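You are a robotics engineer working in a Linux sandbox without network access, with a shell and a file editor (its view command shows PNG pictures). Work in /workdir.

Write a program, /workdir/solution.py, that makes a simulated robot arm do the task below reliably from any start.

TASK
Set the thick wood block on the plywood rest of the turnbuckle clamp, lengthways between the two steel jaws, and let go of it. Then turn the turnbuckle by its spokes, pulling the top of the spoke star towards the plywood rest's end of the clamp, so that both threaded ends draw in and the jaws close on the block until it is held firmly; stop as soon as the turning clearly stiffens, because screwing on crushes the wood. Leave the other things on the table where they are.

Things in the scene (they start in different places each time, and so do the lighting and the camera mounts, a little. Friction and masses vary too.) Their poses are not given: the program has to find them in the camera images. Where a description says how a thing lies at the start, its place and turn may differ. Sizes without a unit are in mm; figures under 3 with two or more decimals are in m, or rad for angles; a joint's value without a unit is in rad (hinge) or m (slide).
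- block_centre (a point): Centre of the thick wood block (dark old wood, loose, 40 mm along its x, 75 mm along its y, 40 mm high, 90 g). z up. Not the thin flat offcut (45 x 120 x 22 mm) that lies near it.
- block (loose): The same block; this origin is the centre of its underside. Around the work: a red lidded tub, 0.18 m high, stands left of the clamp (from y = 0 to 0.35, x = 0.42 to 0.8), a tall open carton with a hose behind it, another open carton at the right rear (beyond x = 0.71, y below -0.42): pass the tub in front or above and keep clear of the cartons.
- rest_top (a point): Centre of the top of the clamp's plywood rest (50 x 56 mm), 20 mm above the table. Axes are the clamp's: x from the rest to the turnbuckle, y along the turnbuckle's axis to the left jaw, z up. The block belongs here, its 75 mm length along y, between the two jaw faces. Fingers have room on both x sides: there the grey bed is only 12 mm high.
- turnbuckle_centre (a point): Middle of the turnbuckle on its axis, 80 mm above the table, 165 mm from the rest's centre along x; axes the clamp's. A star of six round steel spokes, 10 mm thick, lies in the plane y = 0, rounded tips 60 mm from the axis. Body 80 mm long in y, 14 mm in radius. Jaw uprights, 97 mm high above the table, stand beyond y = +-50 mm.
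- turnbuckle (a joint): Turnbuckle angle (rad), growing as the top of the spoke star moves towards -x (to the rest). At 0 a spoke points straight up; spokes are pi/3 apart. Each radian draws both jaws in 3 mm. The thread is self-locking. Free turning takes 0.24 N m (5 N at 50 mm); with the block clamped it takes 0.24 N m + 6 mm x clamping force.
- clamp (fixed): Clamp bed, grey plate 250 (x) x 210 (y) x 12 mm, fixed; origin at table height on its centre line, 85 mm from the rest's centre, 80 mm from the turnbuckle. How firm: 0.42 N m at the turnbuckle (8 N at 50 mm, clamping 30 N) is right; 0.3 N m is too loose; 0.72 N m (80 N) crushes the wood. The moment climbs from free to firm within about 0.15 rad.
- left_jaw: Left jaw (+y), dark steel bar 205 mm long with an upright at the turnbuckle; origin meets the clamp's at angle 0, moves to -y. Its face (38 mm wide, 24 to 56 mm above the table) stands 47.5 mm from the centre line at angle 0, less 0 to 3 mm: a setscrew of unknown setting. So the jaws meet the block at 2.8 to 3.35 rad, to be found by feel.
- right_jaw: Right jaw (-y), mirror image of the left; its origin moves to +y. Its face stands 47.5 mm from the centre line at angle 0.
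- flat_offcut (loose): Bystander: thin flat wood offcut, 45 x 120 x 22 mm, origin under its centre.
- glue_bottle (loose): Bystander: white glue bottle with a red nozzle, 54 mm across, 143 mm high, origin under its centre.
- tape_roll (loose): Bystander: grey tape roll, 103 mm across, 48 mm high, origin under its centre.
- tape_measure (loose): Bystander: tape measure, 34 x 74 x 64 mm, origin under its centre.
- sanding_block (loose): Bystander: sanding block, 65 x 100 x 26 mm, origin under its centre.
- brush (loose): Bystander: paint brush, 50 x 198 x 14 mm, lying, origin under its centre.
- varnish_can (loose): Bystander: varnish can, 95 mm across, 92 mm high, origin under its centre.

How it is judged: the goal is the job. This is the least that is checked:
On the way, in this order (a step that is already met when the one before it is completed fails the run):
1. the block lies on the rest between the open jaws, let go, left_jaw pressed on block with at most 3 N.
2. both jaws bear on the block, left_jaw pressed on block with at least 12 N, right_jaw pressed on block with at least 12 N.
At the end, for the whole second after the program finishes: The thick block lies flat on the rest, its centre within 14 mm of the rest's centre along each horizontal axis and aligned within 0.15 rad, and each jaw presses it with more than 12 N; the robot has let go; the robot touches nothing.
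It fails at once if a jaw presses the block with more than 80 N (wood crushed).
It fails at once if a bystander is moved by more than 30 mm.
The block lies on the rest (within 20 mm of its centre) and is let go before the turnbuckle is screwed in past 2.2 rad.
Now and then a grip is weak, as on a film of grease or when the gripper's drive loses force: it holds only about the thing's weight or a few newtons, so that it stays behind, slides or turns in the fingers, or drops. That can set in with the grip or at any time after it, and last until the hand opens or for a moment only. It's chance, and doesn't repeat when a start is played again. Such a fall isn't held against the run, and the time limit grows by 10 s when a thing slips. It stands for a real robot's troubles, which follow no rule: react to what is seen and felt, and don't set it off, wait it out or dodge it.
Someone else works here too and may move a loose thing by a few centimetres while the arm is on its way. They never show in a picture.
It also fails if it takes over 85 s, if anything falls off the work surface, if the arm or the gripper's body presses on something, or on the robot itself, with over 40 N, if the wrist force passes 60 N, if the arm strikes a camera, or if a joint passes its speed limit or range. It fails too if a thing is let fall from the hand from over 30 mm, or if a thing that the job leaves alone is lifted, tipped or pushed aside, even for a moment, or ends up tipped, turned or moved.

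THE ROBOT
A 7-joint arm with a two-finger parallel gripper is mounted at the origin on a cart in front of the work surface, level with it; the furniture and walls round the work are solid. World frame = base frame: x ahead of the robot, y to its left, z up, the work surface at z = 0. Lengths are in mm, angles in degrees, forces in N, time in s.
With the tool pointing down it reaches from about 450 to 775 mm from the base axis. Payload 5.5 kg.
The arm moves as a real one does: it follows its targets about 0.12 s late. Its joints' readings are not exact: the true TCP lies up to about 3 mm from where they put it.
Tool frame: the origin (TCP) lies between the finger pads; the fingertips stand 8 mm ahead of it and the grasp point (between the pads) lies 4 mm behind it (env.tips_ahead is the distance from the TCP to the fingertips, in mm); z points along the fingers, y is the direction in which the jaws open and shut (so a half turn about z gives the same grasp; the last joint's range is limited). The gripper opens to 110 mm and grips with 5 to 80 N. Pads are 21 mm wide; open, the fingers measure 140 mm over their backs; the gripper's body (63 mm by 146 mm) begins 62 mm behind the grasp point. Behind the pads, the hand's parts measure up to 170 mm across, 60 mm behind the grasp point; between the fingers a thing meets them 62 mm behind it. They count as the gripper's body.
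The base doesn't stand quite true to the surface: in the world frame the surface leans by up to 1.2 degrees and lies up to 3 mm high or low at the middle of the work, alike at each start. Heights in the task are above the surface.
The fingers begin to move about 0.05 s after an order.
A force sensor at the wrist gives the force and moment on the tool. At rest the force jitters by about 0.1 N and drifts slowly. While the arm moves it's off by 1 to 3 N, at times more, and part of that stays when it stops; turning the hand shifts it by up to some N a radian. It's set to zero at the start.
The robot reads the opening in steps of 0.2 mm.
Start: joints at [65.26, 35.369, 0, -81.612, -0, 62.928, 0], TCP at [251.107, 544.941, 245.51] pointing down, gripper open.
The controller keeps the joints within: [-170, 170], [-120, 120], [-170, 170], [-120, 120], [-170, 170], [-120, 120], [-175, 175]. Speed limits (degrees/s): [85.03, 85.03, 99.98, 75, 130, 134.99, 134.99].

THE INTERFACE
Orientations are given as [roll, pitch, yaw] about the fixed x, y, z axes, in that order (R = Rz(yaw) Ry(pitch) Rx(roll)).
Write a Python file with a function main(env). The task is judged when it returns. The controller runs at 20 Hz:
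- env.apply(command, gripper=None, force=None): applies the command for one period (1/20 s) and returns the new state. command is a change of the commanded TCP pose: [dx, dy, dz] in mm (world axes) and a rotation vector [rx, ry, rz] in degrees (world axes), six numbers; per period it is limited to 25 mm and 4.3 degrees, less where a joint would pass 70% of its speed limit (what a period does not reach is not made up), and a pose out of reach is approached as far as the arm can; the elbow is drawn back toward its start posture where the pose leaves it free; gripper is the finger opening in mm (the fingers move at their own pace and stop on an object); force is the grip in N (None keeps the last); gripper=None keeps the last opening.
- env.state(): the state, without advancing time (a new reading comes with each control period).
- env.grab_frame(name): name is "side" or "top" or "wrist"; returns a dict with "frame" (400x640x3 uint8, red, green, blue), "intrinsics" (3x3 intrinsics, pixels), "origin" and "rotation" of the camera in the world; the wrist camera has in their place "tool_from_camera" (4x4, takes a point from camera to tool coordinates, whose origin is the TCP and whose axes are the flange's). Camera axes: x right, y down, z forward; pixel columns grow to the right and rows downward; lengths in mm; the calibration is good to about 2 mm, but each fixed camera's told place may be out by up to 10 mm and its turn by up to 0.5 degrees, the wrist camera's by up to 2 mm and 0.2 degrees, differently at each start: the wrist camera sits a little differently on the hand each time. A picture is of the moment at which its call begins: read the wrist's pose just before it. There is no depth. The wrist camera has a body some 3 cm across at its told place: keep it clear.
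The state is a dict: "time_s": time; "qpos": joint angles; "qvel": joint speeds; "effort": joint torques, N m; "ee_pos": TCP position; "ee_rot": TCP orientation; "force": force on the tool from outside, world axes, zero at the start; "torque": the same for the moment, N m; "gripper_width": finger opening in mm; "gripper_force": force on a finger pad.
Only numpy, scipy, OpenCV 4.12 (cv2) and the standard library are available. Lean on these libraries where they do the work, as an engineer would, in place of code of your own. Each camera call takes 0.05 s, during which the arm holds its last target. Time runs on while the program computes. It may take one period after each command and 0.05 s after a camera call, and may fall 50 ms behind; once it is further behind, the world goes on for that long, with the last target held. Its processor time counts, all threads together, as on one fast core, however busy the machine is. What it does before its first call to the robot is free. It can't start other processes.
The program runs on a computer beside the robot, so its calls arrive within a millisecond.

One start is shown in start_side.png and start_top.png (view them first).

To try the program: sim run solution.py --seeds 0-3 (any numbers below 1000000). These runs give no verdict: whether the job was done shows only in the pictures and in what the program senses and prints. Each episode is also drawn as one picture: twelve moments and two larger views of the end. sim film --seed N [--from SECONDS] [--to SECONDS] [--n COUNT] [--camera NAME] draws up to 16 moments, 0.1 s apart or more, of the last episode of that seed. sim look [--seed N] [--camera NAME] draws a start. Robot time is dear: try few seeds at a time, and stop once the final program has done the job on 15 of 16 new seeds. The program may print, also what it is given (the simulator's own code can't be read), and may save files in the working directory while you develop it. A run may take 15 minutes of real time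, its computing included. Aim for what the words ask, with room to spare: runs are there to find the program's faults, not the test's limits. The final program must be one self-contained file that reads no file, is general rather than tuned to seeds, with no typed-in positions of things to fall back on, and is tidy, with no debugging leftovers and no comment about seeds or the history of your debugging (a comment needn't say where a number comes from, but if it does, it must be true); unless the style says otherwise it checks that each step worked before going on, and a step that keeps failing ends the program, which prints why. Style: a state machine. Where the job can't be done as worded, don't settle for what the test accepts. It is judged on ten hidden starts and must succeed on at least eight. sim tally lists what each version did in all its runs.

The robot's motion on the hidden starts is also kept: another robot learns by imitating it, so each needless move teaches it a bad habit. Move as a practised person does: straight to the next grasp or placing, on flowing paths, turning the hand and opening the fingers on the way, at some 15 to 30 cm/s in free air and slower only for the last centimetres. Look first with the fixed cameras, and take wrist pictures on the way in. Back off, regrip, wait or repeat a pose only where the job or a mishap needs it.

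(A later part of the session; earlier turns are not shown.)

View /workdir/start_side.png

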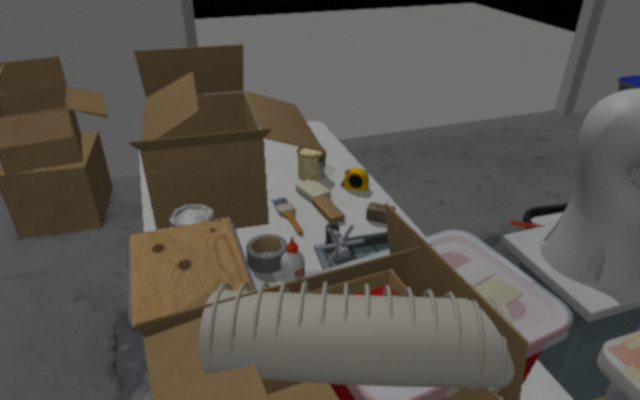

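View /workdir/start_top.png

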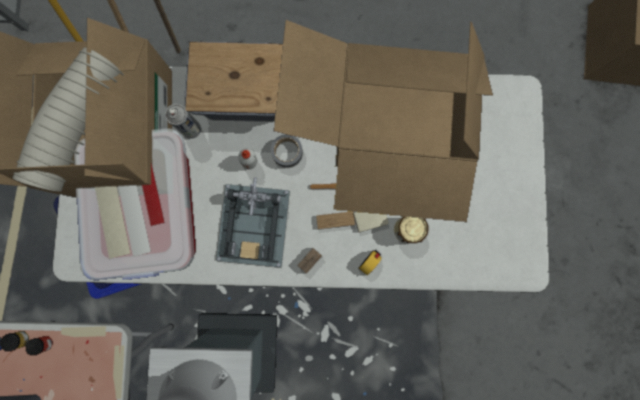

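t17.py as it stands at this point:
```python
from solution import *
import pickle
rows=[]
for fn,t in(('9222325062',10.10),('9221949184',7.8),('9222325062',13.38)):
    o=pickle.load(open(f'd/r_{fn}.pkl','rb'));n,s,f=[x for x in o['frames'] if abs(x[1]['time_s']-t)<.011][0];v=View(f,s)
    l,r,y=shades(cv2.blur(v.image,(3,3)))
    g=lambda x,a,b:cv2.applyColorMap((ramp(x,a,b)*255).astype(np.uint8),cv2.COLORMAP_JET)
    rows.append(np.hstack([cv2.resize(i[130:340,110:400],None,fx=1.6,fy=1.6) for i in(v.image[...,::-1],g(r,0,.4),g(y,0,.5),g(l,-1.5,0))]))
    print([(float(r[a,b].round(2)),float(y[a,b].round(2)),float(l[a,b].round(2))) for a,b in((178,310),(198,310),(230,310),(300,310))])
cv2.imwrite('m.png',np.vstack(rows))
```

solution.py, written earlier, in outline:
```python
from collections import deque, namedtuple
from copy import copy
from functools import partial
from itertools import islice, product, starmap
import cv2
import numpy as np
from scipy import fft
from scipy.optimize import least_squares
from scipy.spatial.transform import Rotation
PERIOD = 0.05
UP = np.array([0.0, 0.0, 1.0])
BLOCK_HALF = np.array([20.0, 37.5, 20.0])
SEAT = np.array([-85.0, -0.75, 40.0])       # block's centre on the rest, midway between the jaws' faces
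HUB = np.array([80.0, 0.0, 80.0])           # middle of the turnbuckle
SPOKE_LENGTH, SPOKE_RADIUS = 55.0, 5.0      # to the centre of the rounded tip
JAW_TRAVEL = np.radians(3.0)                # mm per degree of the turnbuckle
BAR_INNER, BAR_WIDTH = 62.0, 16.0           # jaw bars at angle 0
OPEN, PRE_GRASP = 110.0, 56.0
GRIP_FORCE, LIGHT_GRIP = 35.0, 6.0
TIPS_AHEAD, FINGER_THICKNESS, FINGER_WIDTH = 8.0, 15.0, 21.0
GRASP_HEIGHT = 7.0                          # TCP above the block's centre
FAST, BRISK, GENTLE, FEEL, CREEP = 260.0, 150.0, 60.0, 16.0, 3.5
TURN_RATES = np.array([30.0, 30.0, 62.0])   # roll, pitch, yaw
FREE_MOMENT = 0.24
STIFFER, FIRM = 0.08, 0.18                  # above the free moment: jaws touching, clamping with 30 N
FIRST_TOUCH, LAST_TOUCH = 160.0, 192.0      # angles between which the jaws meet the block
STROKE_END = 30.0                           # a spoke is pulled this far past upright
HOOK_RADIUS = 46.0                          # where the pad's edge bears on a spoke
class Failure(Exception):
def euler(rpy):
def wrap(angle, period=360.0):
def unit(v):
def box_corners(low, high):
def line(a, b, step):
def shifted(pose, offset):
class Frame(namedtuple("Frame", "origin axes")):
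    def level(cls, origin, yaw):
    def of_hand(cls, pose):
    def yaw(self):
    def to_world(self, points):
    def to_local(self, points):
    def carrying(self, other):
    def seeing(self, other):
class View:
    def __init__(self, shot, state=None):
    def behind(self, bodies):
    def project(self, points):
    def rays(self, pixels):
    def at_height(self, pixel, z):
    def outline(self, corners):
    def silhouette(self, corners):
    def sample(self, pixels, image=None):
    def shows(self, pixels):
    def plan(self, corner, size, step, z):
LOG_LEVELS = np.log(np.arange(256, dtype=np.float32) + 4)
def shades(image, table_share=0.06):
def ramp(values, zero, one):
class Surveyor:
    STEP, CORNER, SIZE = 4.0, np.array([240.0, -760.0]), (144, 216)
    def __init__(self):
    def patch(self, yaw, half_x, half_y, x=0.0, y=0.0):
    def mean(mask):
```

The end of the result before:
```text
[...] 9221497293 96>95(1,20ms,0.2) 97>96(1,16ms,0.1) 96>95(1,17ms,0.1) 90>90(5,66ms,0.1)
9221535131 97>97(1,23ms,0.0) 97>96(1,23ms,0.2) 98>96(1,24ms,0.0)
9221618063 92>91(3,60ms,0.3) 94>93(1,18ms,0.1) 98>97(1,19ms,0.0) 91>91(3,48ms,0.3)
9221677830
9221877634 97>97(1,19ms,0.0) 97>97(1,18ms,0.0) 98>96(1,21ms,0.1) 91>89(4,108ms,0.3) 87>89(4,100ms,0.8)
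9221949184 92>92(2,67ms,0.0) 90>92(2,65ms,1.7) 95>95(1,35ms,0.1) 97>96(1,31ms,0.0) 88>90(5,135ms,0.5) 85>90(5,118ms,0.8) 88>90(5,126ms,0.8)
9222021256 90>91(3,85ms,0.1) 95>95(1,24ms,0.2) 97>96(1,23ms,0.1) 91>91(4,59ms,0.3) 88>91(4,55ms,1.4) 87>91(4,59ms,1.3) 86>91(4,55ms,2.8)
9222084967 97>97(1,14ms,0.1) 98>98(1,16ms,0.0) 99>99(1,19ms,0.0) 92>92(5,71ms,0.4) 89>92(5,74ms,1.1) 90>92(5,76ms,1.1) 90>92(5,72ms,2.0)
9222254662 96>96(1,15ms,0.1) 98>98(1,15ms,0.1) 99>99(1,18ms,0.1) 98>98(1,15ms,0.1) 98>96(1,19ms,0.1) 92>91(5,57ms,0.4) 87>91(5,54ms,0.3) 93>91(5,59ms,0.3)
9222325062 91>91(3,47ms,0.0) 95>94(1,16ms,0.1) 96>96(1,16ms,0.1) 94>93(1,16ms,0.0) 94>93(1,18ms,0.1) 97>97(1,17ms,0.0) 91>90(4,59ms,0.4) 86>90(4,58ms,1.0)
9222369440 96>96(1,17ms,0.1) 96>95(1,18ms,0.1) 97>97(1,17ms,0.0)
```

```bash
cd /workdir; cat > t17.py <<'E'
from solution import *
import pickle
rows=[]
for fn,t in(('9222325062',10.10),('9221949184',7.8)):
    o=pickle.load(open(f'd/r_{fn}.pkl','rb'));n,s,f=[x for x in o['frames'] if abs(x[1]['time_s']-t)<.011][0];v=View(f,s)
    e=v.hand.carrying(Frame.of_hand(np.array([0,0,7,180,0,90.])).seeing(Frame.level([0,0,0],0)))
    r=[]
    for b in Blob.near(v,e,50):
        im=v.image[...,::-1].copy();im[b.mask>0,1]=160;cv2.polylines(im,[v.outline(e.to_world(BLOCK_CORNERS)).round().astype(np.int32)],True,(0,0,255));r.append(cv2.resize(im[150:340,230:390],None,fx=2,fy=2))
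    l,rr,y=shades(cv2.blur(v.image,(3,3)));print(np.quantile(y[215:320,280:340],[.1,.4,.9]),np.quantile(y[175:184,285:335],[.1,.5,.9]))
    rows.append(np.hstack((r+[r[0]*0]*6)[:6]))
cv2.imwrite('m.png',np.vstack(rows))
E
python3 t17.py
```

View /workdir/m.png

```text
[0.19495344 0.22213793 0.25071716] [0.34109497 0.34946489 0.35689821]
[0.20511389 0.22776675 0.26671124] [0.36507893 0.37612867 0.38716593]
```

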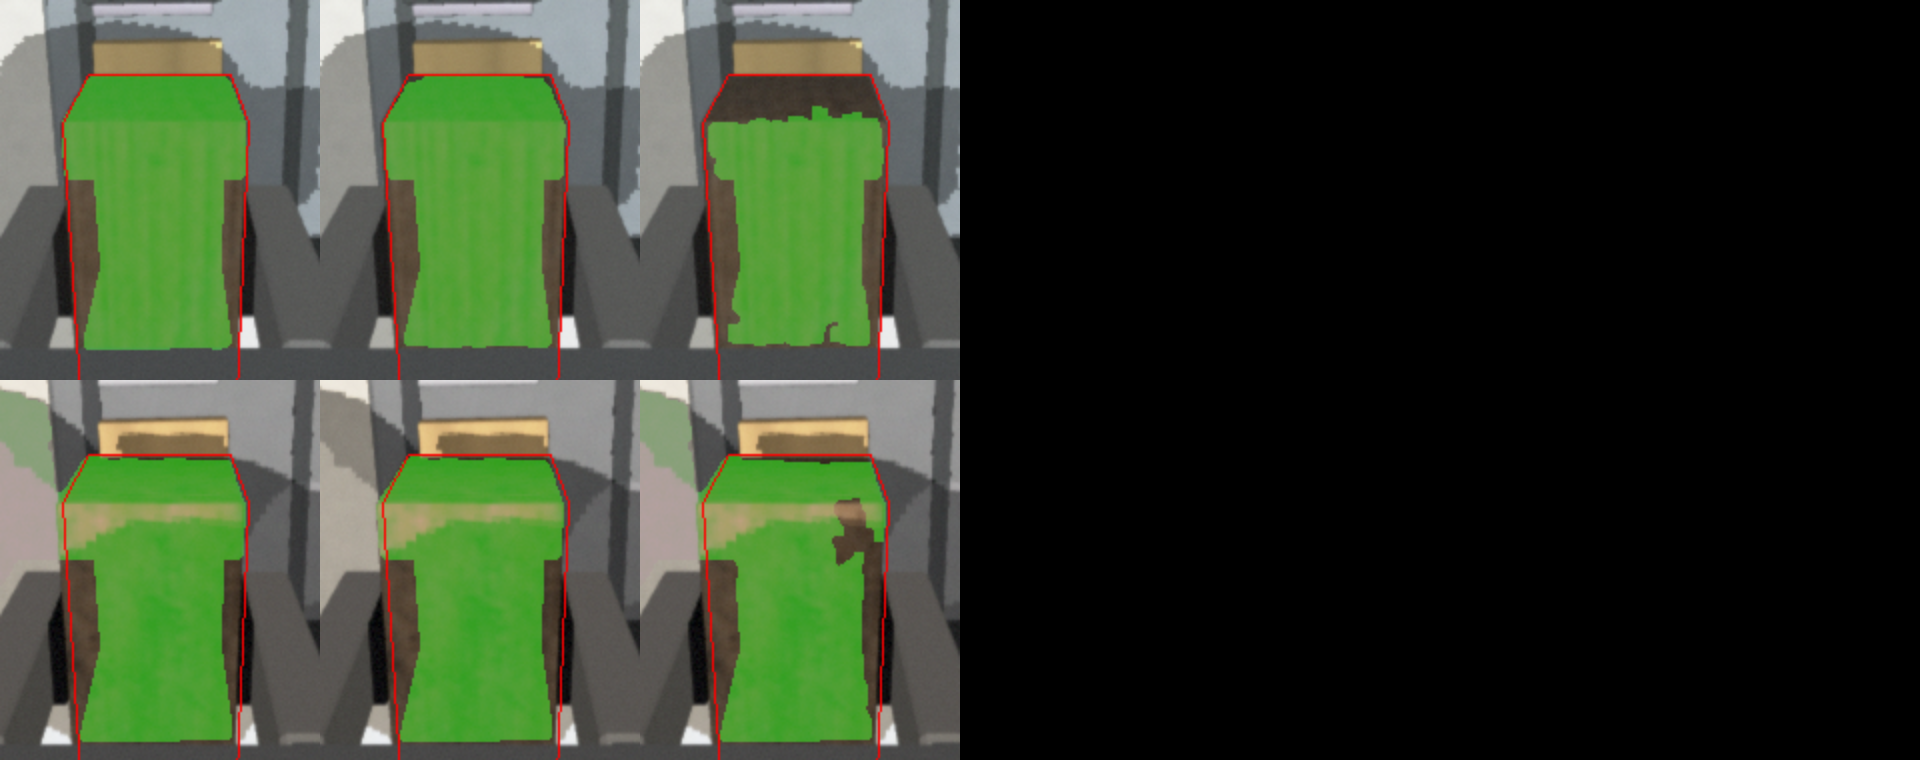

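```bash
cd /workdir && wc solution.py && cat -n solution.py | sed -n 1,520p
```

```bash
cd /workdir && cat -n solution.py | sed -n '521,1100p'
```

```bash
cd /workdir && cat ed.py wrap.txt inj.py t16.py t18.py; sim tally | tail -40
```

```text
 1158  6523 56016 solution.py
     1	"""Put the wood block into the turnbuckle clamp and tighten the clamp by feel.
     2	
     3	States: SURVEY -> REACH -> GRASP -> CARRY -> PLACE -> INSPECT -> STROKE (repeated) -> LEAVE.
     4	A lost or badly placed block leads through SEARCH back to REACH.
     5	
     6	Units are mm, degrees, N and s; moments are in N m. A hand pose is [x, y, z, roll, pitch, yaw],
     7	with yaw not wrapped so that it also says how far the last joint is wound.
     8	"""
     9	from collections import deque, namedtuple
    10	from copy import copy
    11	from functools import partial
    12	from itertools import islice, product, starmap
    13	
    14	import cv2
    15	import numpy as np
    16	from scipy import fft
    17	from scipy.optimize import least_squares
    18	from scipy.spatial.transform import Rotation
    19	
    20	cv2.setNumThreads(1)
    21	
    22	PERIOD = 0.05
    23	UP = np.array([0.0, 0.0, 1.0])
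    24	
    25	# The work, in the clamp's frame.
    26	BLOCK_HALF = np.array([20.0, 37.5, 20.0])
    27	SEAT = np.array([-85.0, -0.75, 40.0])       # block's centre on the rest, midway between the jaws' faces
    28	HUB = np.array([80.0, 0.0, 80.0])           # middle of the turnbuckle
    29	SPOKE_LENGTH, SPOKE_RADIUS = 55.0, 5.0      # to the centre of the rounded tip
    30	JAW_TRAVEL = np.radians(3.0)                # mm per degree of the turnbuckle
    31	BAR_INNER, BAR_WIDTH = 62.0, 16.0           # jaw bars at angle 0
    32	
    33	# The hand.
    34	OPEN, PRE_GRASP = 110.0, 56.0
    35	GRIP_FORCE, LIGHT_GRIP = 35.0, 6.0
    36	TIPS_AHEAD, FINGER_THICKNESS, FINGER_WIDTH = 8.0, 15.0, 21.0
    37	GRASP_HEIGHT = 7.0                          # TCP above the block's centre
    38	
    39	# Speeds.
    40	FAST, BRISK, GENTLE, FEEL, CREEP = 260.0, 150.0, 60.0, 16.0, 3.5
    41	TURN_RATES = np.array([30.0, 30.0, 62.0])   # roll, pitch, yaw
    42	
    43	# Turning the turnbuckle.
    44	FREE_MOMENT = 0.24
    45	STIFFER, FIRM = 0.08, 0.18                  # above the free moment: jaws touching, clamping with 30 N
    46	FIRST_TOUCH, LAST_TOUCH = 160.0, 192.0      # angles between which the jaws meet the block
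    47	STROKE_END = 30.0                           # a spoke is pulled this far past upright
    48	HOOK_RADIUS = 46.0                          # where the pad's edge bears on a spoke
    49	
    50	
    51	class Failure(Exception):
    52	    """A step has failed for good."""
    53	
    54	
    55	# ---------------------------------------------------------------------------------- geometry
    56	
    57	def euler(rpy):
    58	    return Rotation.from_euler("xyz", rpy, degrees=True).as_matrix()
    59	
    60	
    61	def wrap(angle, period=360.0):
    62	    return (angle + period / 2) % period - period / 2
    63	
    64	
    65	def unit(v):
    66	    return v / np.linalg.norm(v, axis=-1, keepdims=True)
    67	
    68	
    69	def box_corners(low, high):
    70	    return np.array(list(product(*zip(low, high))), float)
    71	
    72	
    73	def line(a, b, step):
    74	    a, b = np.array(a, float), np.array(b, float)
    75	    return np.linspace(a, b, int(np.linalg.norm(b - a) / step) + 2)
    76	
    77	
    78	def shifted(pose, offset):
    79	    return np.r_[pose[:3] + offset, pose[3:]]
    80	
    81	
    82	class Frame(namedtuple("Frame", "origin axes")):
    83	    """The place and turn of a thing."""
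    84	
    85	    @classmethod
    86	    def level(cls, origin, yaw):
    87	        return cls(np.array(origin, float), euler([0, 0, yaw]))
    88	
    89	    @classmethod
    90	    def of_hand(cls, pose):
    91	        return cls(pose[:3], euler(pose[3:]))
    92	
    93	    @property
    94	    def yaw(self):
    95	        return np.degrees(np.arctan2(self.axes[1, 0], self.axes[0, 0]))
    96	
    97	    def to_world(self, points):
    98	        return np.asarray(points) @ self.axes.T + self.origin
    99	
   100	    def to_local(self, points):
   101	        return (np.asarray(points) - self.origin) @ self.axes
   102	
   103	    def carrying(self, other):
   104	        """A frame given in this one, in the world."""
   105	        return Frame(self.to_world(other.origin), self.axes @ other.axes)
   106	
   107	    def seeing(self, other):
   108	        """A frame given in the world, in this one."""
   109	        return Frame(self.to_local(other.origin), self.axes.T @ other.axes)
   110	
   111	
   112	# ------------------------------------------------------------------------------------ vision
   113	
   114	class View:
   115	    """A picture and the camera's pose; a wrist picture also knows where the hand hides the scene."""
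   116	
   117	    def __init__(self, shot, state=None):
   118	        self.image, self.K = shot["frame"], np.asarray(shot["intrinsics"])
   119	        self.clear = np.zeros(self.image.shape[:2], np.uint8)
   120	        self.clear[3:-3, 3:-3] = 1
   121	        if state is None:
   122	            self.camera = Frame(np.asarray(shot["origin"]), euler(shot["rotation"]))
   123	            return
   124	        mount = np.asarray(shot["tool_from_camera"])
   125	        self.hand = Frame(np.asarray(state["ee_pos"]), euler(state["ee_rot"]))
   126	        self.camera = self.hand.carrying(Frame(mount[:3, 3], mount[:3, :3]))
   127	        gap, half = state["gripper_width"] / 2, FINGER_WIDTH / 2 + 2.5
   128	        parts = [box_corners((-26, -90, -85), (26, 90, -70))]
   129	        parts += [box_corners((-half, gap - 2.5, -70), (half, gap + FINGER_THICKNESS + 2.5, TIPS_AHEAD + 2))
   130	                  * (1, side, 1) for side in (-1, 1)]
   131	        self.clear = self.behind(map(self.hand.to_world, parts)).clear
   132	
   133	    def behind(self, bodies):
   134	        """The same view with the convex bodies, given by their corners, counted as hiding the scene."""
   135	        view = copy(self)
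   136	        for corners in bodies:
   137	            view.clear = view.clear & ~self.silhouette(corners)
   138	        return view
   139	
   140	    def project(self, points):
   141	        q = self.camera.to_local(points) @ self.K.T
   142	        return q[..., :2] / np.maximum(q[..., 2:], 1.0)
   143	
   144	    def rays(self, pixels):
   145	        return np.concatenate([pixels, np.ones_like(pixels[..., :1])], -1) @ (self.camera.axes @ np.linalg.inv(self.K)).T
   146	
   147	    def at_height(self, pixel, z):
   148	        ray = self.rays(np.asarray(pixel, float))
   149	        return self.camera.origin + ray * (z - self.camera.origin[2]) / ray[2]
   150	
   151	    def outline(self, corners):
   152	        return cv2.convexHull(self.project(corners).astype(np.float32))[:, 0]
   153	
   154	    def silhouette(self, corners):
   155	        return cv2.fillConvexPoly(np.zeros_like(self.clear), self.outline(corners).round().astype(np.int32), 1)
   156	
   157	    def sample(self, pixels, image=None):
   158	        """Image values at an array of pixel positions of any shape."""
   159	        image = self.image if image is None else image
   160	        grid = pixels.reshape(len(pixels), -1, 2).astype(np.float32)
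   161	        values = cv2.remap(image, grid, None, cv2.INTER_LINEAR)
   162	        return values.reshape(pixels.shape[:-1] + image.shape[2:]).astype(np.float32)
   163	
   164	    def shows(self, pixels):
   165	        return self.sample(pixels, self.clear) > 0
   166	
   167	    def plan(self, corner, size, step, z):
   168	        """The plane at height z seen from above: columns run along x, rows along y."""
   169	        plane = np.array([[step, 0, corner[0]], [0, step, corner[1]], [0, 0, z]], float)
   170	        plane[:, 2] -= self.camera.origin
   171	        return cv2.warpPerspective(self.image, self.K @ self.camera.axes.T @ plane, size,
   172	                                   flags=cv2.INTER_LINEAR | cv2.WARP_INVERSE_MAP, borderMode=cv2.BORDER_REPLICATE)
   173	
   174	
   175	LOG_LEVELS = np.log(np.arange(256, dtype=np.float32) + 4)
   176	
   177	
   178	def shades(image, table_share=0.06):
   179	    """Log brightness, redness (R/G) and yellowness (G/B), each relative to the white table."""
   180	    logs = cv2.LUT(image, LOG_LEVELS)
   181	    grey = logs[::6, ::6].reshape(-1, 3)
   182	    grey = grey[np.ptp(grey, axis=1) < 0.2]
   183	    table = np.median(grey[grey[:, 1] >= np.quantile(grey[:, 1], 1 - table_share)], axis=0)
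   184	    red, green, blue = (channel - level for channel, level in zip(cv2.split(logs), table))
   185	    return green, red - green, green - blue
   186	
   187	
   188	def ramp(values, zero, one):
   189	    return np.clip((values - zero) / (one - zero), 0, 1)
   190	
   191	
   192	class Surveyor:
   193	    """Rough poses from the top camera, by matching turned templates on a plan of the table."""
   194	
   195	    STEP, CORNER, SIZE = 4.0, np.array([240.0, -760.0]), (144, 216)
   196	
   197	    def __init__(self):
   198	        # Offsets from a template's centre, which lies at index 0 as the Fourier transform wants it.
   199	        self.grid = np.dstack(np.meshgrid(*(fft.fftfreq(n, 1 / n) * self.STEP for n in self.SIZE)))
   200	        self.clamps, self.blocks = [], []
   201	        for yaw in np.arange(-30.0, 31.0, 2.0):
   202	            box = partial(self.patch, yaw)
   203	            bed, rest = box(125, 105), box(25, 28, SEAT[0])
   204	            bars = box(102, 11, y=69) + box(102, 11, y=-69)
   205	            light = self.mean(box(137, 117) - bed) - (self.mean(bed - box(113, 93)) + self.mean(bars)) / 2
   206	            warm = 2 * (self.mean(rest) - self.mean(box(35, 38, SEAT[0]) - rest))
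   207	            self.clamps.append((yaw, light, warm))
   208	        for yaw in np.arange(0.0, 180.0, 7.5):
   209	            box = partial(self.patch, yaw)
   210	            core = self.mean(box(18, 35)) / 2
   211	            around = self.mean(box(20, 54) - box(20, 42)) + self.mean(box(36, 37) - box(24, 37))
   212	            self.blocks.append((yaw, core, core - 0.6 * around))
   213	        radius = np.linalg.norm(self.grid, axis=2).astype(np.float32)
   214	        lid, rim, beyond = (self.mean(((low <= radius) & (radius < high)).astype(np.float32))
   215	                            for low, high in ((0, 34), (41, 49), (58, 70)))
   216	        self.cans = [(0.0, 0.7 * lid + 0.3 * beyond - rim)]
   217	
   218	    def patch(self, yaw, half_x, half_y, x=0.0, y=0.0):
   219	        depth = ((half_x, half_y) - np.abs(self.grid @ euler([0, 0, yaw])[:2, :2] - (x, y))).min(axis=2)
   220	        return np.clip(depth / self.STEP + 0.5, 0, 1).astype(np.float32)
   221	
   222	    @staticmethod
   223	    def mean(mask):
   224	        """The spectrum that averages a layer under the mask."""
   225	        return fft.rfft2(mask / mask.sum()).conj()
   226	
   227	    def match(self, layers, templates, z, least):
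   228	        spectra, best = [fft.rfft2(layer) for layer in layers], None
   229	        for yaw, *kernels in templates:
   230	            scores = fft.irfft2(sum(spectrum * kernel for spectrum, kernel in zip(spectra, kernels)))
   231	            _, score, _, at = cv2.minMaxLoc(scores)
   232	            if score > least:
   233	                least, best = score, Frame.level([*self.CORNER + self.STEP * np.array(at), z], yaw)
   234	        return best
   235	
   236	    def clamp(self, view):
   237	        light, red, yellow = shades(view.plan(self.CORNER, self.SIZE, self.STEP, 15), table_share=0.3)
   238	        return self.match((np.maximum(light, -1), np.clip(red + yellow, 0, 0.35)), self.clamps, 0, 0.55)
   239	
   240	    def block(self, view):
   241	        light, red, yellow = shades(view.plan(self.CORNER, self.SIZE, self.STEP, 35), table_share=0.3)
   242	        warm = red + yellow
   243	        wood = ramp(warm, 0.08, 0.18) * ramp(light, -0.3, -0.45)
   244	        dark_wood = wood * ramp(warm, 0.46, 0.32) * ramp(light, -0.4, -0.6)
   245	        return self.match((dark_wood, wood), self.blocks, BLOCK_HALF[2], 0.45)
   246	
   247	    def tall_things(self, view, clamp):
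   248	        """Points on top of the bystanders that stand higher than the block: the varnish can and tape measure."""
   249	        _, _, yellow = shades(view.plan(self.CORNER, self.SIZE, self.STEP, 64), table_share=0.3)
   250	        rows, columns = 3 * np.argwhere(yellow[::3, ::3] > 0.52).T
   251	        points = np.c_[self.CORNER + self.STEP * np.c_[columns, rows], np.full(len(rows), 64.0)]
   252	        light, _, _ = shades(view.plan(self.CORNER, self.SIZE, self.STEP, 92), table_share=0.3)
   253	        light[int((clamp.origin[1] - 150 - self.CORNER[1]) / self.STEP):] = 0      # only beside the clamp
   254	        can = self.match([np.maximum(light, -1)], self.cans, 92, 0.3)
   255	        if can is None:
   256	            return points
   257	        return np.vstack([points, can.to_world(euler([(0, 0, yaw) for yaw in range(0, 360, 24)]) @ (48, 0, 0))])
   258	
   259	
   260	class ClampTracker:
   261	    """The clamp's pose, jaw travel and spoke phase, refined by fitting its edges in wrist pictures."""
   262	
   263	    PHASES = np.arange(0.0, 60.0, 1.5)
   264	    WIDE_SEARCH = np.array([(x, y, 0, 0, 0) for x, y in product(np.arange(-30.0, 31.0, 3.0), repeat=2)])
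   265	    CLOSE_SEARCH = np.array([(x, y, 0, yaw, 0) for x, y in product(np.arange(-4.5, 4.6, 1.5), repeat=2)
   266	                             for yaw in np.arange(-3.0, 3.1)])
   267	
   268	    def __init__(self, rough):
   269	        self.params = np.r_[rough.origin, rough.yaw, 1.5]   # x, y, z, yaw, jaw travel
   270	        self.fixes = []                                     # jaw travel in each picture that fitted
   271	        self.phase_votes = np.zeros(len(self.PHASES))
   272	        rows = []   # x, y, outward normal, z of upper and lower edge, is the rest, is a bar
   273	        for s in (-1, 1):
   274	            rows += [(x, 105 * s, 0, s, 12, 0, 0, 0) for x in range(-110, 60, 7)]
   275	            rows += [(125 * s, y, s, 0, 12, 0, 0, 0) for y in range(-84, 85, 8)]
   276	            rows += [(x, 28 * s, 0, s, 20, 12, 1, 0) for x in range(-106, -63, 4)]
   277	            rows += [(SEAT[0] + 25 * s, y, s, 0, 20, 12, 1, 0) for y in range(-24, 25, 4)]
   278	            rows += [(x + 3.4 * s, y, s, 0, 12, 12, 0, 0) for x in (-30, 30, 100) for y in range(-48, 49, 8)]
   279	            for face, x in product((-1, 1), (-48, -42, -20, -12, -4, 4, 12, 20, 40, 46)):
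   280	                rows.append((x, s * (BAR_INNER + BAR_WIDTH * (face > 0)), 0, s * face, 42, 18, 0, s))
   281	        self.edges = np.array(rows, float)
   282	
   283	    @property
   284	    def frame(self):
   285	        return Frame.level(self.params[:3], self.params[3])
   286	
   287	    @property
   288	    def angle(self):
   289	        """Turnbuckle angle: the spokes give it up to a sixth of a turn, the jaws say which sixth."""
   290	        phase, by_jaws = self.PHASES[self.phase_votes.argmax()], np.median(self.fixes) / JAW_TRAVEL
   291	        return by_jaws + wrap(phase - by_jaws, 60.0)
   292	
   293	    def update(self, view, block):
   294	        """Refine the pose from one picture, leaving out what the block hides. Says whether it worked."""
   295	        view = view.behind([block.to_world(1.1 * BLOCK_CORNERS)])
   296	        normals = np.c_[self.edges[:, 2:4], np.zeros(len(self.edges))]
   297	        facing = ((self.frame.to_local(view.camera.origin)[:2] - self.edges[:, :2]) * normals[:, :2]).sum(1) > 0
   298	        points = np.c_[self.edges[:, :2], np.where(facing, self.edges[:, 5], self.edges[:, 4])]
   299	        is_rest, bar = self.edges[:, 6:7] > 0, self.edges[:, 7]
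   300	
   301	        def project(params, offset=0.0):
   302	            drawn_in = points + offset - np.outer(bar * params[4], (0, 1, 0))
   303	            return view.project(Frame.level(params[:3], params[3]).to_world(drawn_in))
   304	
   305	        def contrast(pixels):
   306	            """A value that rises across each edge outwards: brightness, or blueness round the plywood."""
   307	            colour = view.sample(pixels)
   308	            return np.where(is_rest, colour[..., 2] - colour[..., 0], colour[..., 1])
   309	
   310	        def best_change(params, changes, blur):
   311	            pixels = project(params)
   312	            moved = pixels[:, None] + changes @ np.stack([project(params + one) - pixels for one in np.eye(5)], 1)
   313	            outward = (project(params, blur * normals) - pixels)[:, None]
   314	            rise = np.clip(contrast(moved + outward) - contrast(moved - outward), -25, 25)
   315	            return params + changes[(rise * view.shows(moved)).sum(0).argmax()]
   316	
   317	        params = self.params
   318	        if not self.fixes:
   319	            params = best_change(params, self.WIDE_SEARCH, 2.5)
   320	        params = best_change(params, self.CLOSE_SEARCH * (1, 1, 1, 0.3 if self.fixes else 1, 1), 1.5)
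   321	        for reach in (3.5, 2.0):
   322	            pixels = project(params)
   323	            across = unit((project(params, np.cross(normals, UP)) - pixels)[:, ::-1] * (1, -1))
   324	            steps = np.arange(-reach - 1, reach + 1.1, 0.5)
   325	            profile = contrast(pixels[:, None] + steps[:, None] * across[:, None])
   326	            rise = profile[:, 4:] - profile[:, :-4]
   327	            found = pixels + steps[2:-2][rise.argmax(1), None] * across
   328	            seen = view.shows(pixels)
   329	            ok = seen & (rise.max(1) > 8)
   330	            if ok.sum() < 40:
   331	                return False
   332	
   333	            def misfit(change):
   334	                gaps = ((project(params + change) - found) * across).sum(1)
   335	                return np.r_[gaps[ok], 0.15 * change]
   336	            fit = least_squares(misfit, np.zeros(5), loss="cauchy", f_scale=0.7, max_nfev=8, ftol=1e-3)
   337	            params = params + fit.x
   338	        good = np.abs(fit.fun[:ok.sum()]) < 1.0
   339	        on_x_edge = normals[ok, 0] != 0
   340	        self.dbg = ([int(n) for n in (seen.sum(), ok.sum(), (good & on_x_edge).sum(), (good & ~on_x_edge).sum())], params.round(1))
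   341	        if good.sum() < 0.5 * seen.sum() or min((good & on_x_edge).sum(), (good & ~on_x_edge).sum()) < 15:
   342	            return False
   343	        self.params = params
   344	        self.fixes.append(params[4])
   345	        return True
   346	
   347	    def masking(self, view, block):
   348	        """The view with the jaw masked that stands between the camera and a block inside the clamp."""
   349	        frame = self.frame
   350	        camera, (_, y, z) = frame.to_local(view.camera.origin), frame.to_local(block.origin)
   351	        side = np.sign(camera[1])
   352	        if abs(y) > 45 or z > 60 or abs(camera[1]) < 40:
   353	            return view
   354	        parts = (box_corners((-110, 45, 18), (-60, 64, 61)), box_corners((-108, 61, 18), (98, 78, 43)))
   355	        return view.behind(frame.to_world((part - (0, self.params[4], 0)) * (1, side, 1)) for part in parts)
   356	
   357	    def read_spokes(self, view):
   358	        """Vote for the phases at which the outlines of the upper spokes fall on edges in the picture."""
   359	        frame = self.frame
   360	        hub = frame.to_world(HUB)
   361	        spokes = spoke_direction(self.PHASES[:, None] + (-120, -60, 0, 60)) @ frame.axes.T
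   362	        sight = unit(hub + 40 * spokes - view.camera.origin)
   363	        side = unit(np.cross(spokes, sight))
   364	        radii = np.r_[np.tile(np.linspace(25, SPOKE_LENGTH, 5), 2), [SPOKE_LENGTH] * 5][:, None]
   365	        rim = np.radians([90] * 5 + [-90] * 5 + [-55, -25, 0, 25, 55])[:, None]
   366	        outward = side[:, :, None] * np.sin(rim) + np.cross(sight, side)[:, :, None] * np.cos(rim)
   367	        shifts = np.array([(x, y, 0) for x, y in product(np.arange(-2.0, 2.1), repeat=2)])
   368	        shifts = (view.project(hub + shifts) - view.project(hub))[:, None, None]
   369	        inner, outer = (shifts + view.project(hub + spokes[:, :, None] * radii + outward * (SPOKE_RADIUS + d))
   370	                        .reshape(len(self.PHASES), -1, 2) for d in (-1, 1))
   371	        seen = view.shows(inner) & view.shows(outer)
   372	        if seen.mean() > 0.4:
   373	            edge = np.minimum(np.abs(view.sample(inner) - view.sample(outer)).sum(-1), 80)
   374	            self.phase_votes += ((edge - edge[seen].mean()) * seen).mean(2).max(0)
   375	
   376	
   377	def spoke_direction(angle):
   378	    """Unit vector, in the clamp's frame, of a spoke turned by this angle from upright towards the rest."""
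   379	    angle = np.radians(angle)
   380	    return np.stack([-np.sin(angle), np.zeros_like(angle), np.cos(angle)], axis=-1)
   381	
   382	
   383	BLOCK_CORNERS = box_corners(-BLOCK_HALF, BLOCK_HALF)
   384	# First guesses at how the block lies.
   385	TURNS = euler([(0, 0, yaw) for yaw in range(-90, 90, 15)])
   386	TILTS = euler([(0, 0, 0), (25, 0, 0), (-25, 0, 0), (0, 30, 0), (0, -30, 0), (55, 0, 0), (-55, 0, 0), (90, 0, 0)])
   387	
   388	
   389	class Blob:
   390	    """A patch of dark wood in a wrist picture, to which the block's outline can be fitted."""
   391	
   392	    def __init__(self, view, contour):
   393	        self.view, self.mask = view, cv2.fillPoly(np.zeros_like(view.clear), [contour], 1) & view.clear
   394	        free = cv2.erode(view.clear, np.ones((5, 5), np.uint8))[contour[:, 1], contour[:, 0]] > 0
   395	        self.rim = contour[free][::max(1, free.sum() // 70)].astype(float)
   396	        self.centre = contour.mean(0)
   397	
   398	    @classmethod
   399	    def near(cls, view, expected, within):
   400	        """Yield the patches round the block's expected place, likeliest first.
   401	
   402	        Shadows on the table are less brown than the block, and the rest, the offcut and the cartons
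   403	        are yellower. By how much depends on the light, so several limits are tried.
   404	        """
   405	        light, red, yellow = shades(cv2.blur(view.image, (3, 3)))
   406	        brownness = np.minimum(2 * red, red + yellow) * ((light < -0.25) & (view.clear > 0))
   407	        inside = view.silhouette(expected.to_world(BLOCK_CORNERS)) > 0
   408	        size = cv2.contourArea(view.outline(expected.to_world(BLOCK_CORNERS)))
   409	        tried = []
   410	        for margin, floor in ((0.07, 0.08), (0.07, 0.2), (0.04, 0.08), (0.12, 0.08), (0.07, 0.3), (0.12, 0.2)):
   411	            brown = brownness > floor
   412	            own = yellow[brown & inside]
   413	            shade = np.clip(np.quantile(own, 0.4), 0.1, 0.3) if len(own) > 300 else 0.22
   414	            wood = (brown & (yellow < shade + margin)).astype(np.uint8)
   415	            wood = cv2.morphologyEx(cv2.medianBlur(wood, 5), cv2.MORPH_OPEN, np.ones((5, 5), np.uint8))
   416	            found = []
   417	            for contour in cv2.findContours(wood, cv2.RETR_EXTERNAL, cv2.CHAIN_APPROX_NONE)[0]:
   418	                area, centre = cv2.contourArea(contour), contour[:, 0].mean(0)
   419	                distance = np.linalg.norm(view.at_height(centre, expected.origin[2]) - expected.origin)
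   420	                if 0.2 * size < area < 2.5 * size and distance < within:
   421	                    found.append((distance, area, centre, contour[:, 0]))
   422	            for _, area, centre, contour in sorted(found, key=lambda patch: patch[0])[:2]:
   423	                if not any(abs(area - a) < 0.02 * a and np.abs(centre - c).max() < 2 for a, c in tried):
   424	                    tried.append((area, centre))
   425	                    blob = cls(view, contour)
   426	                    if len(blob.rim) >= 15:
   427	                        yield blob
   428	
   429	    def gaps(self, block):
   430	        """Pixels by which each point of the rim lies outside the block's outline."""
   431	        outline = self.view.outline(block.to_world(BLOCK_CORNERS)).astype(float)
   432	        normals = unit((np.roll(outline, -1, axis=0) - outline)[:, ::-1] * (1, -1))
   433	        return (self.rim @ normals.T - (outline * normals).sum(1)).max(1) + 0.5
   434	
   435	    def overlap(self, block):
   436	        drawn = self.view.silhouette(block.to_world(BLOCK_CORNERS)) & self.view.clear
   437	        return cv2.countNonZero(drawn & self.mask) / cv2.countNonZero(drawn | self.mask)
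   438	
   439	
   440	def fit_block(blobs, guesses, freedoms, stiffness=0.02):
   441	    """The block pose that best explains the blobs, and how well its outline then overlaps them.
   442	
   443	    It starts from the best of the guesses and moves along the freedoms: rows of a shift and a
   444	    rotation vector, in world axes, about the block's centre.
   445	    """
   446	    start = min(guesses, key=lambda guess: sum(np.abs(blob.gaps(guess)).mean() for blob in blobs))
   447	
   448	    def moved(amounts):
   449	        twist = amounts @ freedoms
   450	        return Frame(start.origin + twist[:3], cv2.Rodrigues(np.radians(twist[3:]))[0] @ start.axes)
   451	
   452	    def misfit(x):
   453	        block = moved(x - 100)
   454	        return np.concatenate([blob.gaps(block) for blob in blobs] + [stiffness * (x - 100)])
   455	    # The offset of 100 gives the solver's relative step sizes a usable scale.
   456	    fit = least_squares(misfit, np.full(len(freedoms), 100.0), loss="soft_l1", diff_step=1e-3, xtol=2e-4, max_nfev=15)
   457	    block = moved(fit.x - 100)
   458	    overlap = np.mean([blob.overlap(block) for blob in blobs])
   459	    DBG("fit", len(freedoms), block.origin.round(1), round(block.yaw, 1), block.axes[2].round(2), round(overlap, 3))
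   460	    return block, overlap
   461	
   462	
   463	def best_fit(fits, least, enough=0.93):
   464	    """The best pose among lazily computed fits, or None if none overlaps by the least share."""
   465	    best = None
   466	    for block, overlap in fits:
   467	        if overlap > least:
   468	            best, least = block, overlap
   469	            if overlap > enough:
   470	                break
   471	    return best
   472	
   473	
   474	def locate_resting(view, expected, within, least=0.8):
   475	    """The block at the expected height and attitude, but shifted or turned on its support."""
   476	    def fit(blob):
   477	        centre = view.at_height(blob.centre, expected.origin[2])
   478	        guesses = [expected] + [Frame(centre, turn @ expected.axes) for turn in TURNS]
   479	        return fit_block([blob], guesses, np.eye(6)[[0, 1, 5]])
   480	    return best_fit(map(fit, islice(Blob.near(view, expected, within), 5)), least)
   481	
   482	
   483	def locate_held(view, expected):
   484	    """The block between the pads: it is taken to have swung only if sliding does not explain the picture."""
   485	    blobs = list(islice(Blob.near(view, expected, 50), 4))
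   486	    slides = np.c_[view.hand.axes.T, np.zeros((3, 3))]
   487	    block = best_fit((fit_block([blob], [expected], slides, stiffness=0.1) for blob in blobs), 0.96, enough=0.975)
   488	    if block is not None:
   489	        return block
   490	    pivot = view.hand.axes[:, 1]
   491	    swings = Rotation.from_rotvec(np.outer((-15, 15, -35, 35, -60, 60), pivot), degrees=True).as_matrix()
   492	    return best_fit((fit_block([blob], [Frame(expected.origin, swing @ expected.axes)], np.vstack([slides, [0, 0, 0, *pivot]]))
   493	                     for blob in blobs[:2] for swing in swings), 0.975, enough=0.985)
   494	
   495	
   496	def locate_seated(views, expected):
   497	    """The block near the expected pose, but perhaps with one end up, from two pictures."""
   498	    freedoms = np.vstack([np.eye(6)[[0, 1, 2, 5]], [0, 0, 0, *expected.axes[:, 0]]])
   499	    blobs = [max(Blob.near(view, expected, 60), key=lambda blob: blob.overlap(expected), default=None) for view in views]
   500	    blobs = [blob for blob in blobs if blob is not None]
   501	    return best_fit([fit_block(blobs, [expected], freedoms, stiffness=0.1)], 0.8) if blobs else None
   502	
   503	
   504	def locate_fallen(views, expected, within):
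   505	    """The block in any attitude, from two pictures taken at different places."""
   506	    candidates = []
   507	    for blobs in product(*(list(Blob.near(view, expected, within)) for view in views)):
   508	        origins = np.array([blob.view.camera.origin for blob in blobs])
   509	        rays = unit(np.array([blob.view.rays(blob.centre) for blob in blobs]))
   510	        across = np.eye(3) - rays[:, :, None] * rays[:, None]
   511	        centre = np.linalg.solve(across.sum(0), np.einsum("nij,nj->i", across, origins))
   512	        if -20 < centre[2] < 120 and np.abs(np.einsum("nij,nj->ni", across, centre - origins)).max() < 12:
   513	            guesses = [[Frame(centre, turn @ tilt) for turn in TURNS] for tilt in TILTS]
   514	            rough = max(min(blob.overlap(guess) for blob in blobs) for guess in guesses[0])
   515	            candidates.append((rough, blobs, guesses))
   516	    candidates.sort(key=lambda candidate: -candidate[0])
   517	    fits = (fit_block(blobs, starts, np.eye(6)) for _, blobs, guesses in candidates[:2] for starts in guesses)
   518	    block = best_fit(fits, 0.86, enough=0.95)
   519	    if block is not None and np.abs(block.axes[2, [0, 2]]).max() > np.cos(np.radians(10)):
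   520	        return Frame.level(block.origin, np.degrees(np.arctan2(-block.axes[0, 1], block.axes[1, 1])))
```

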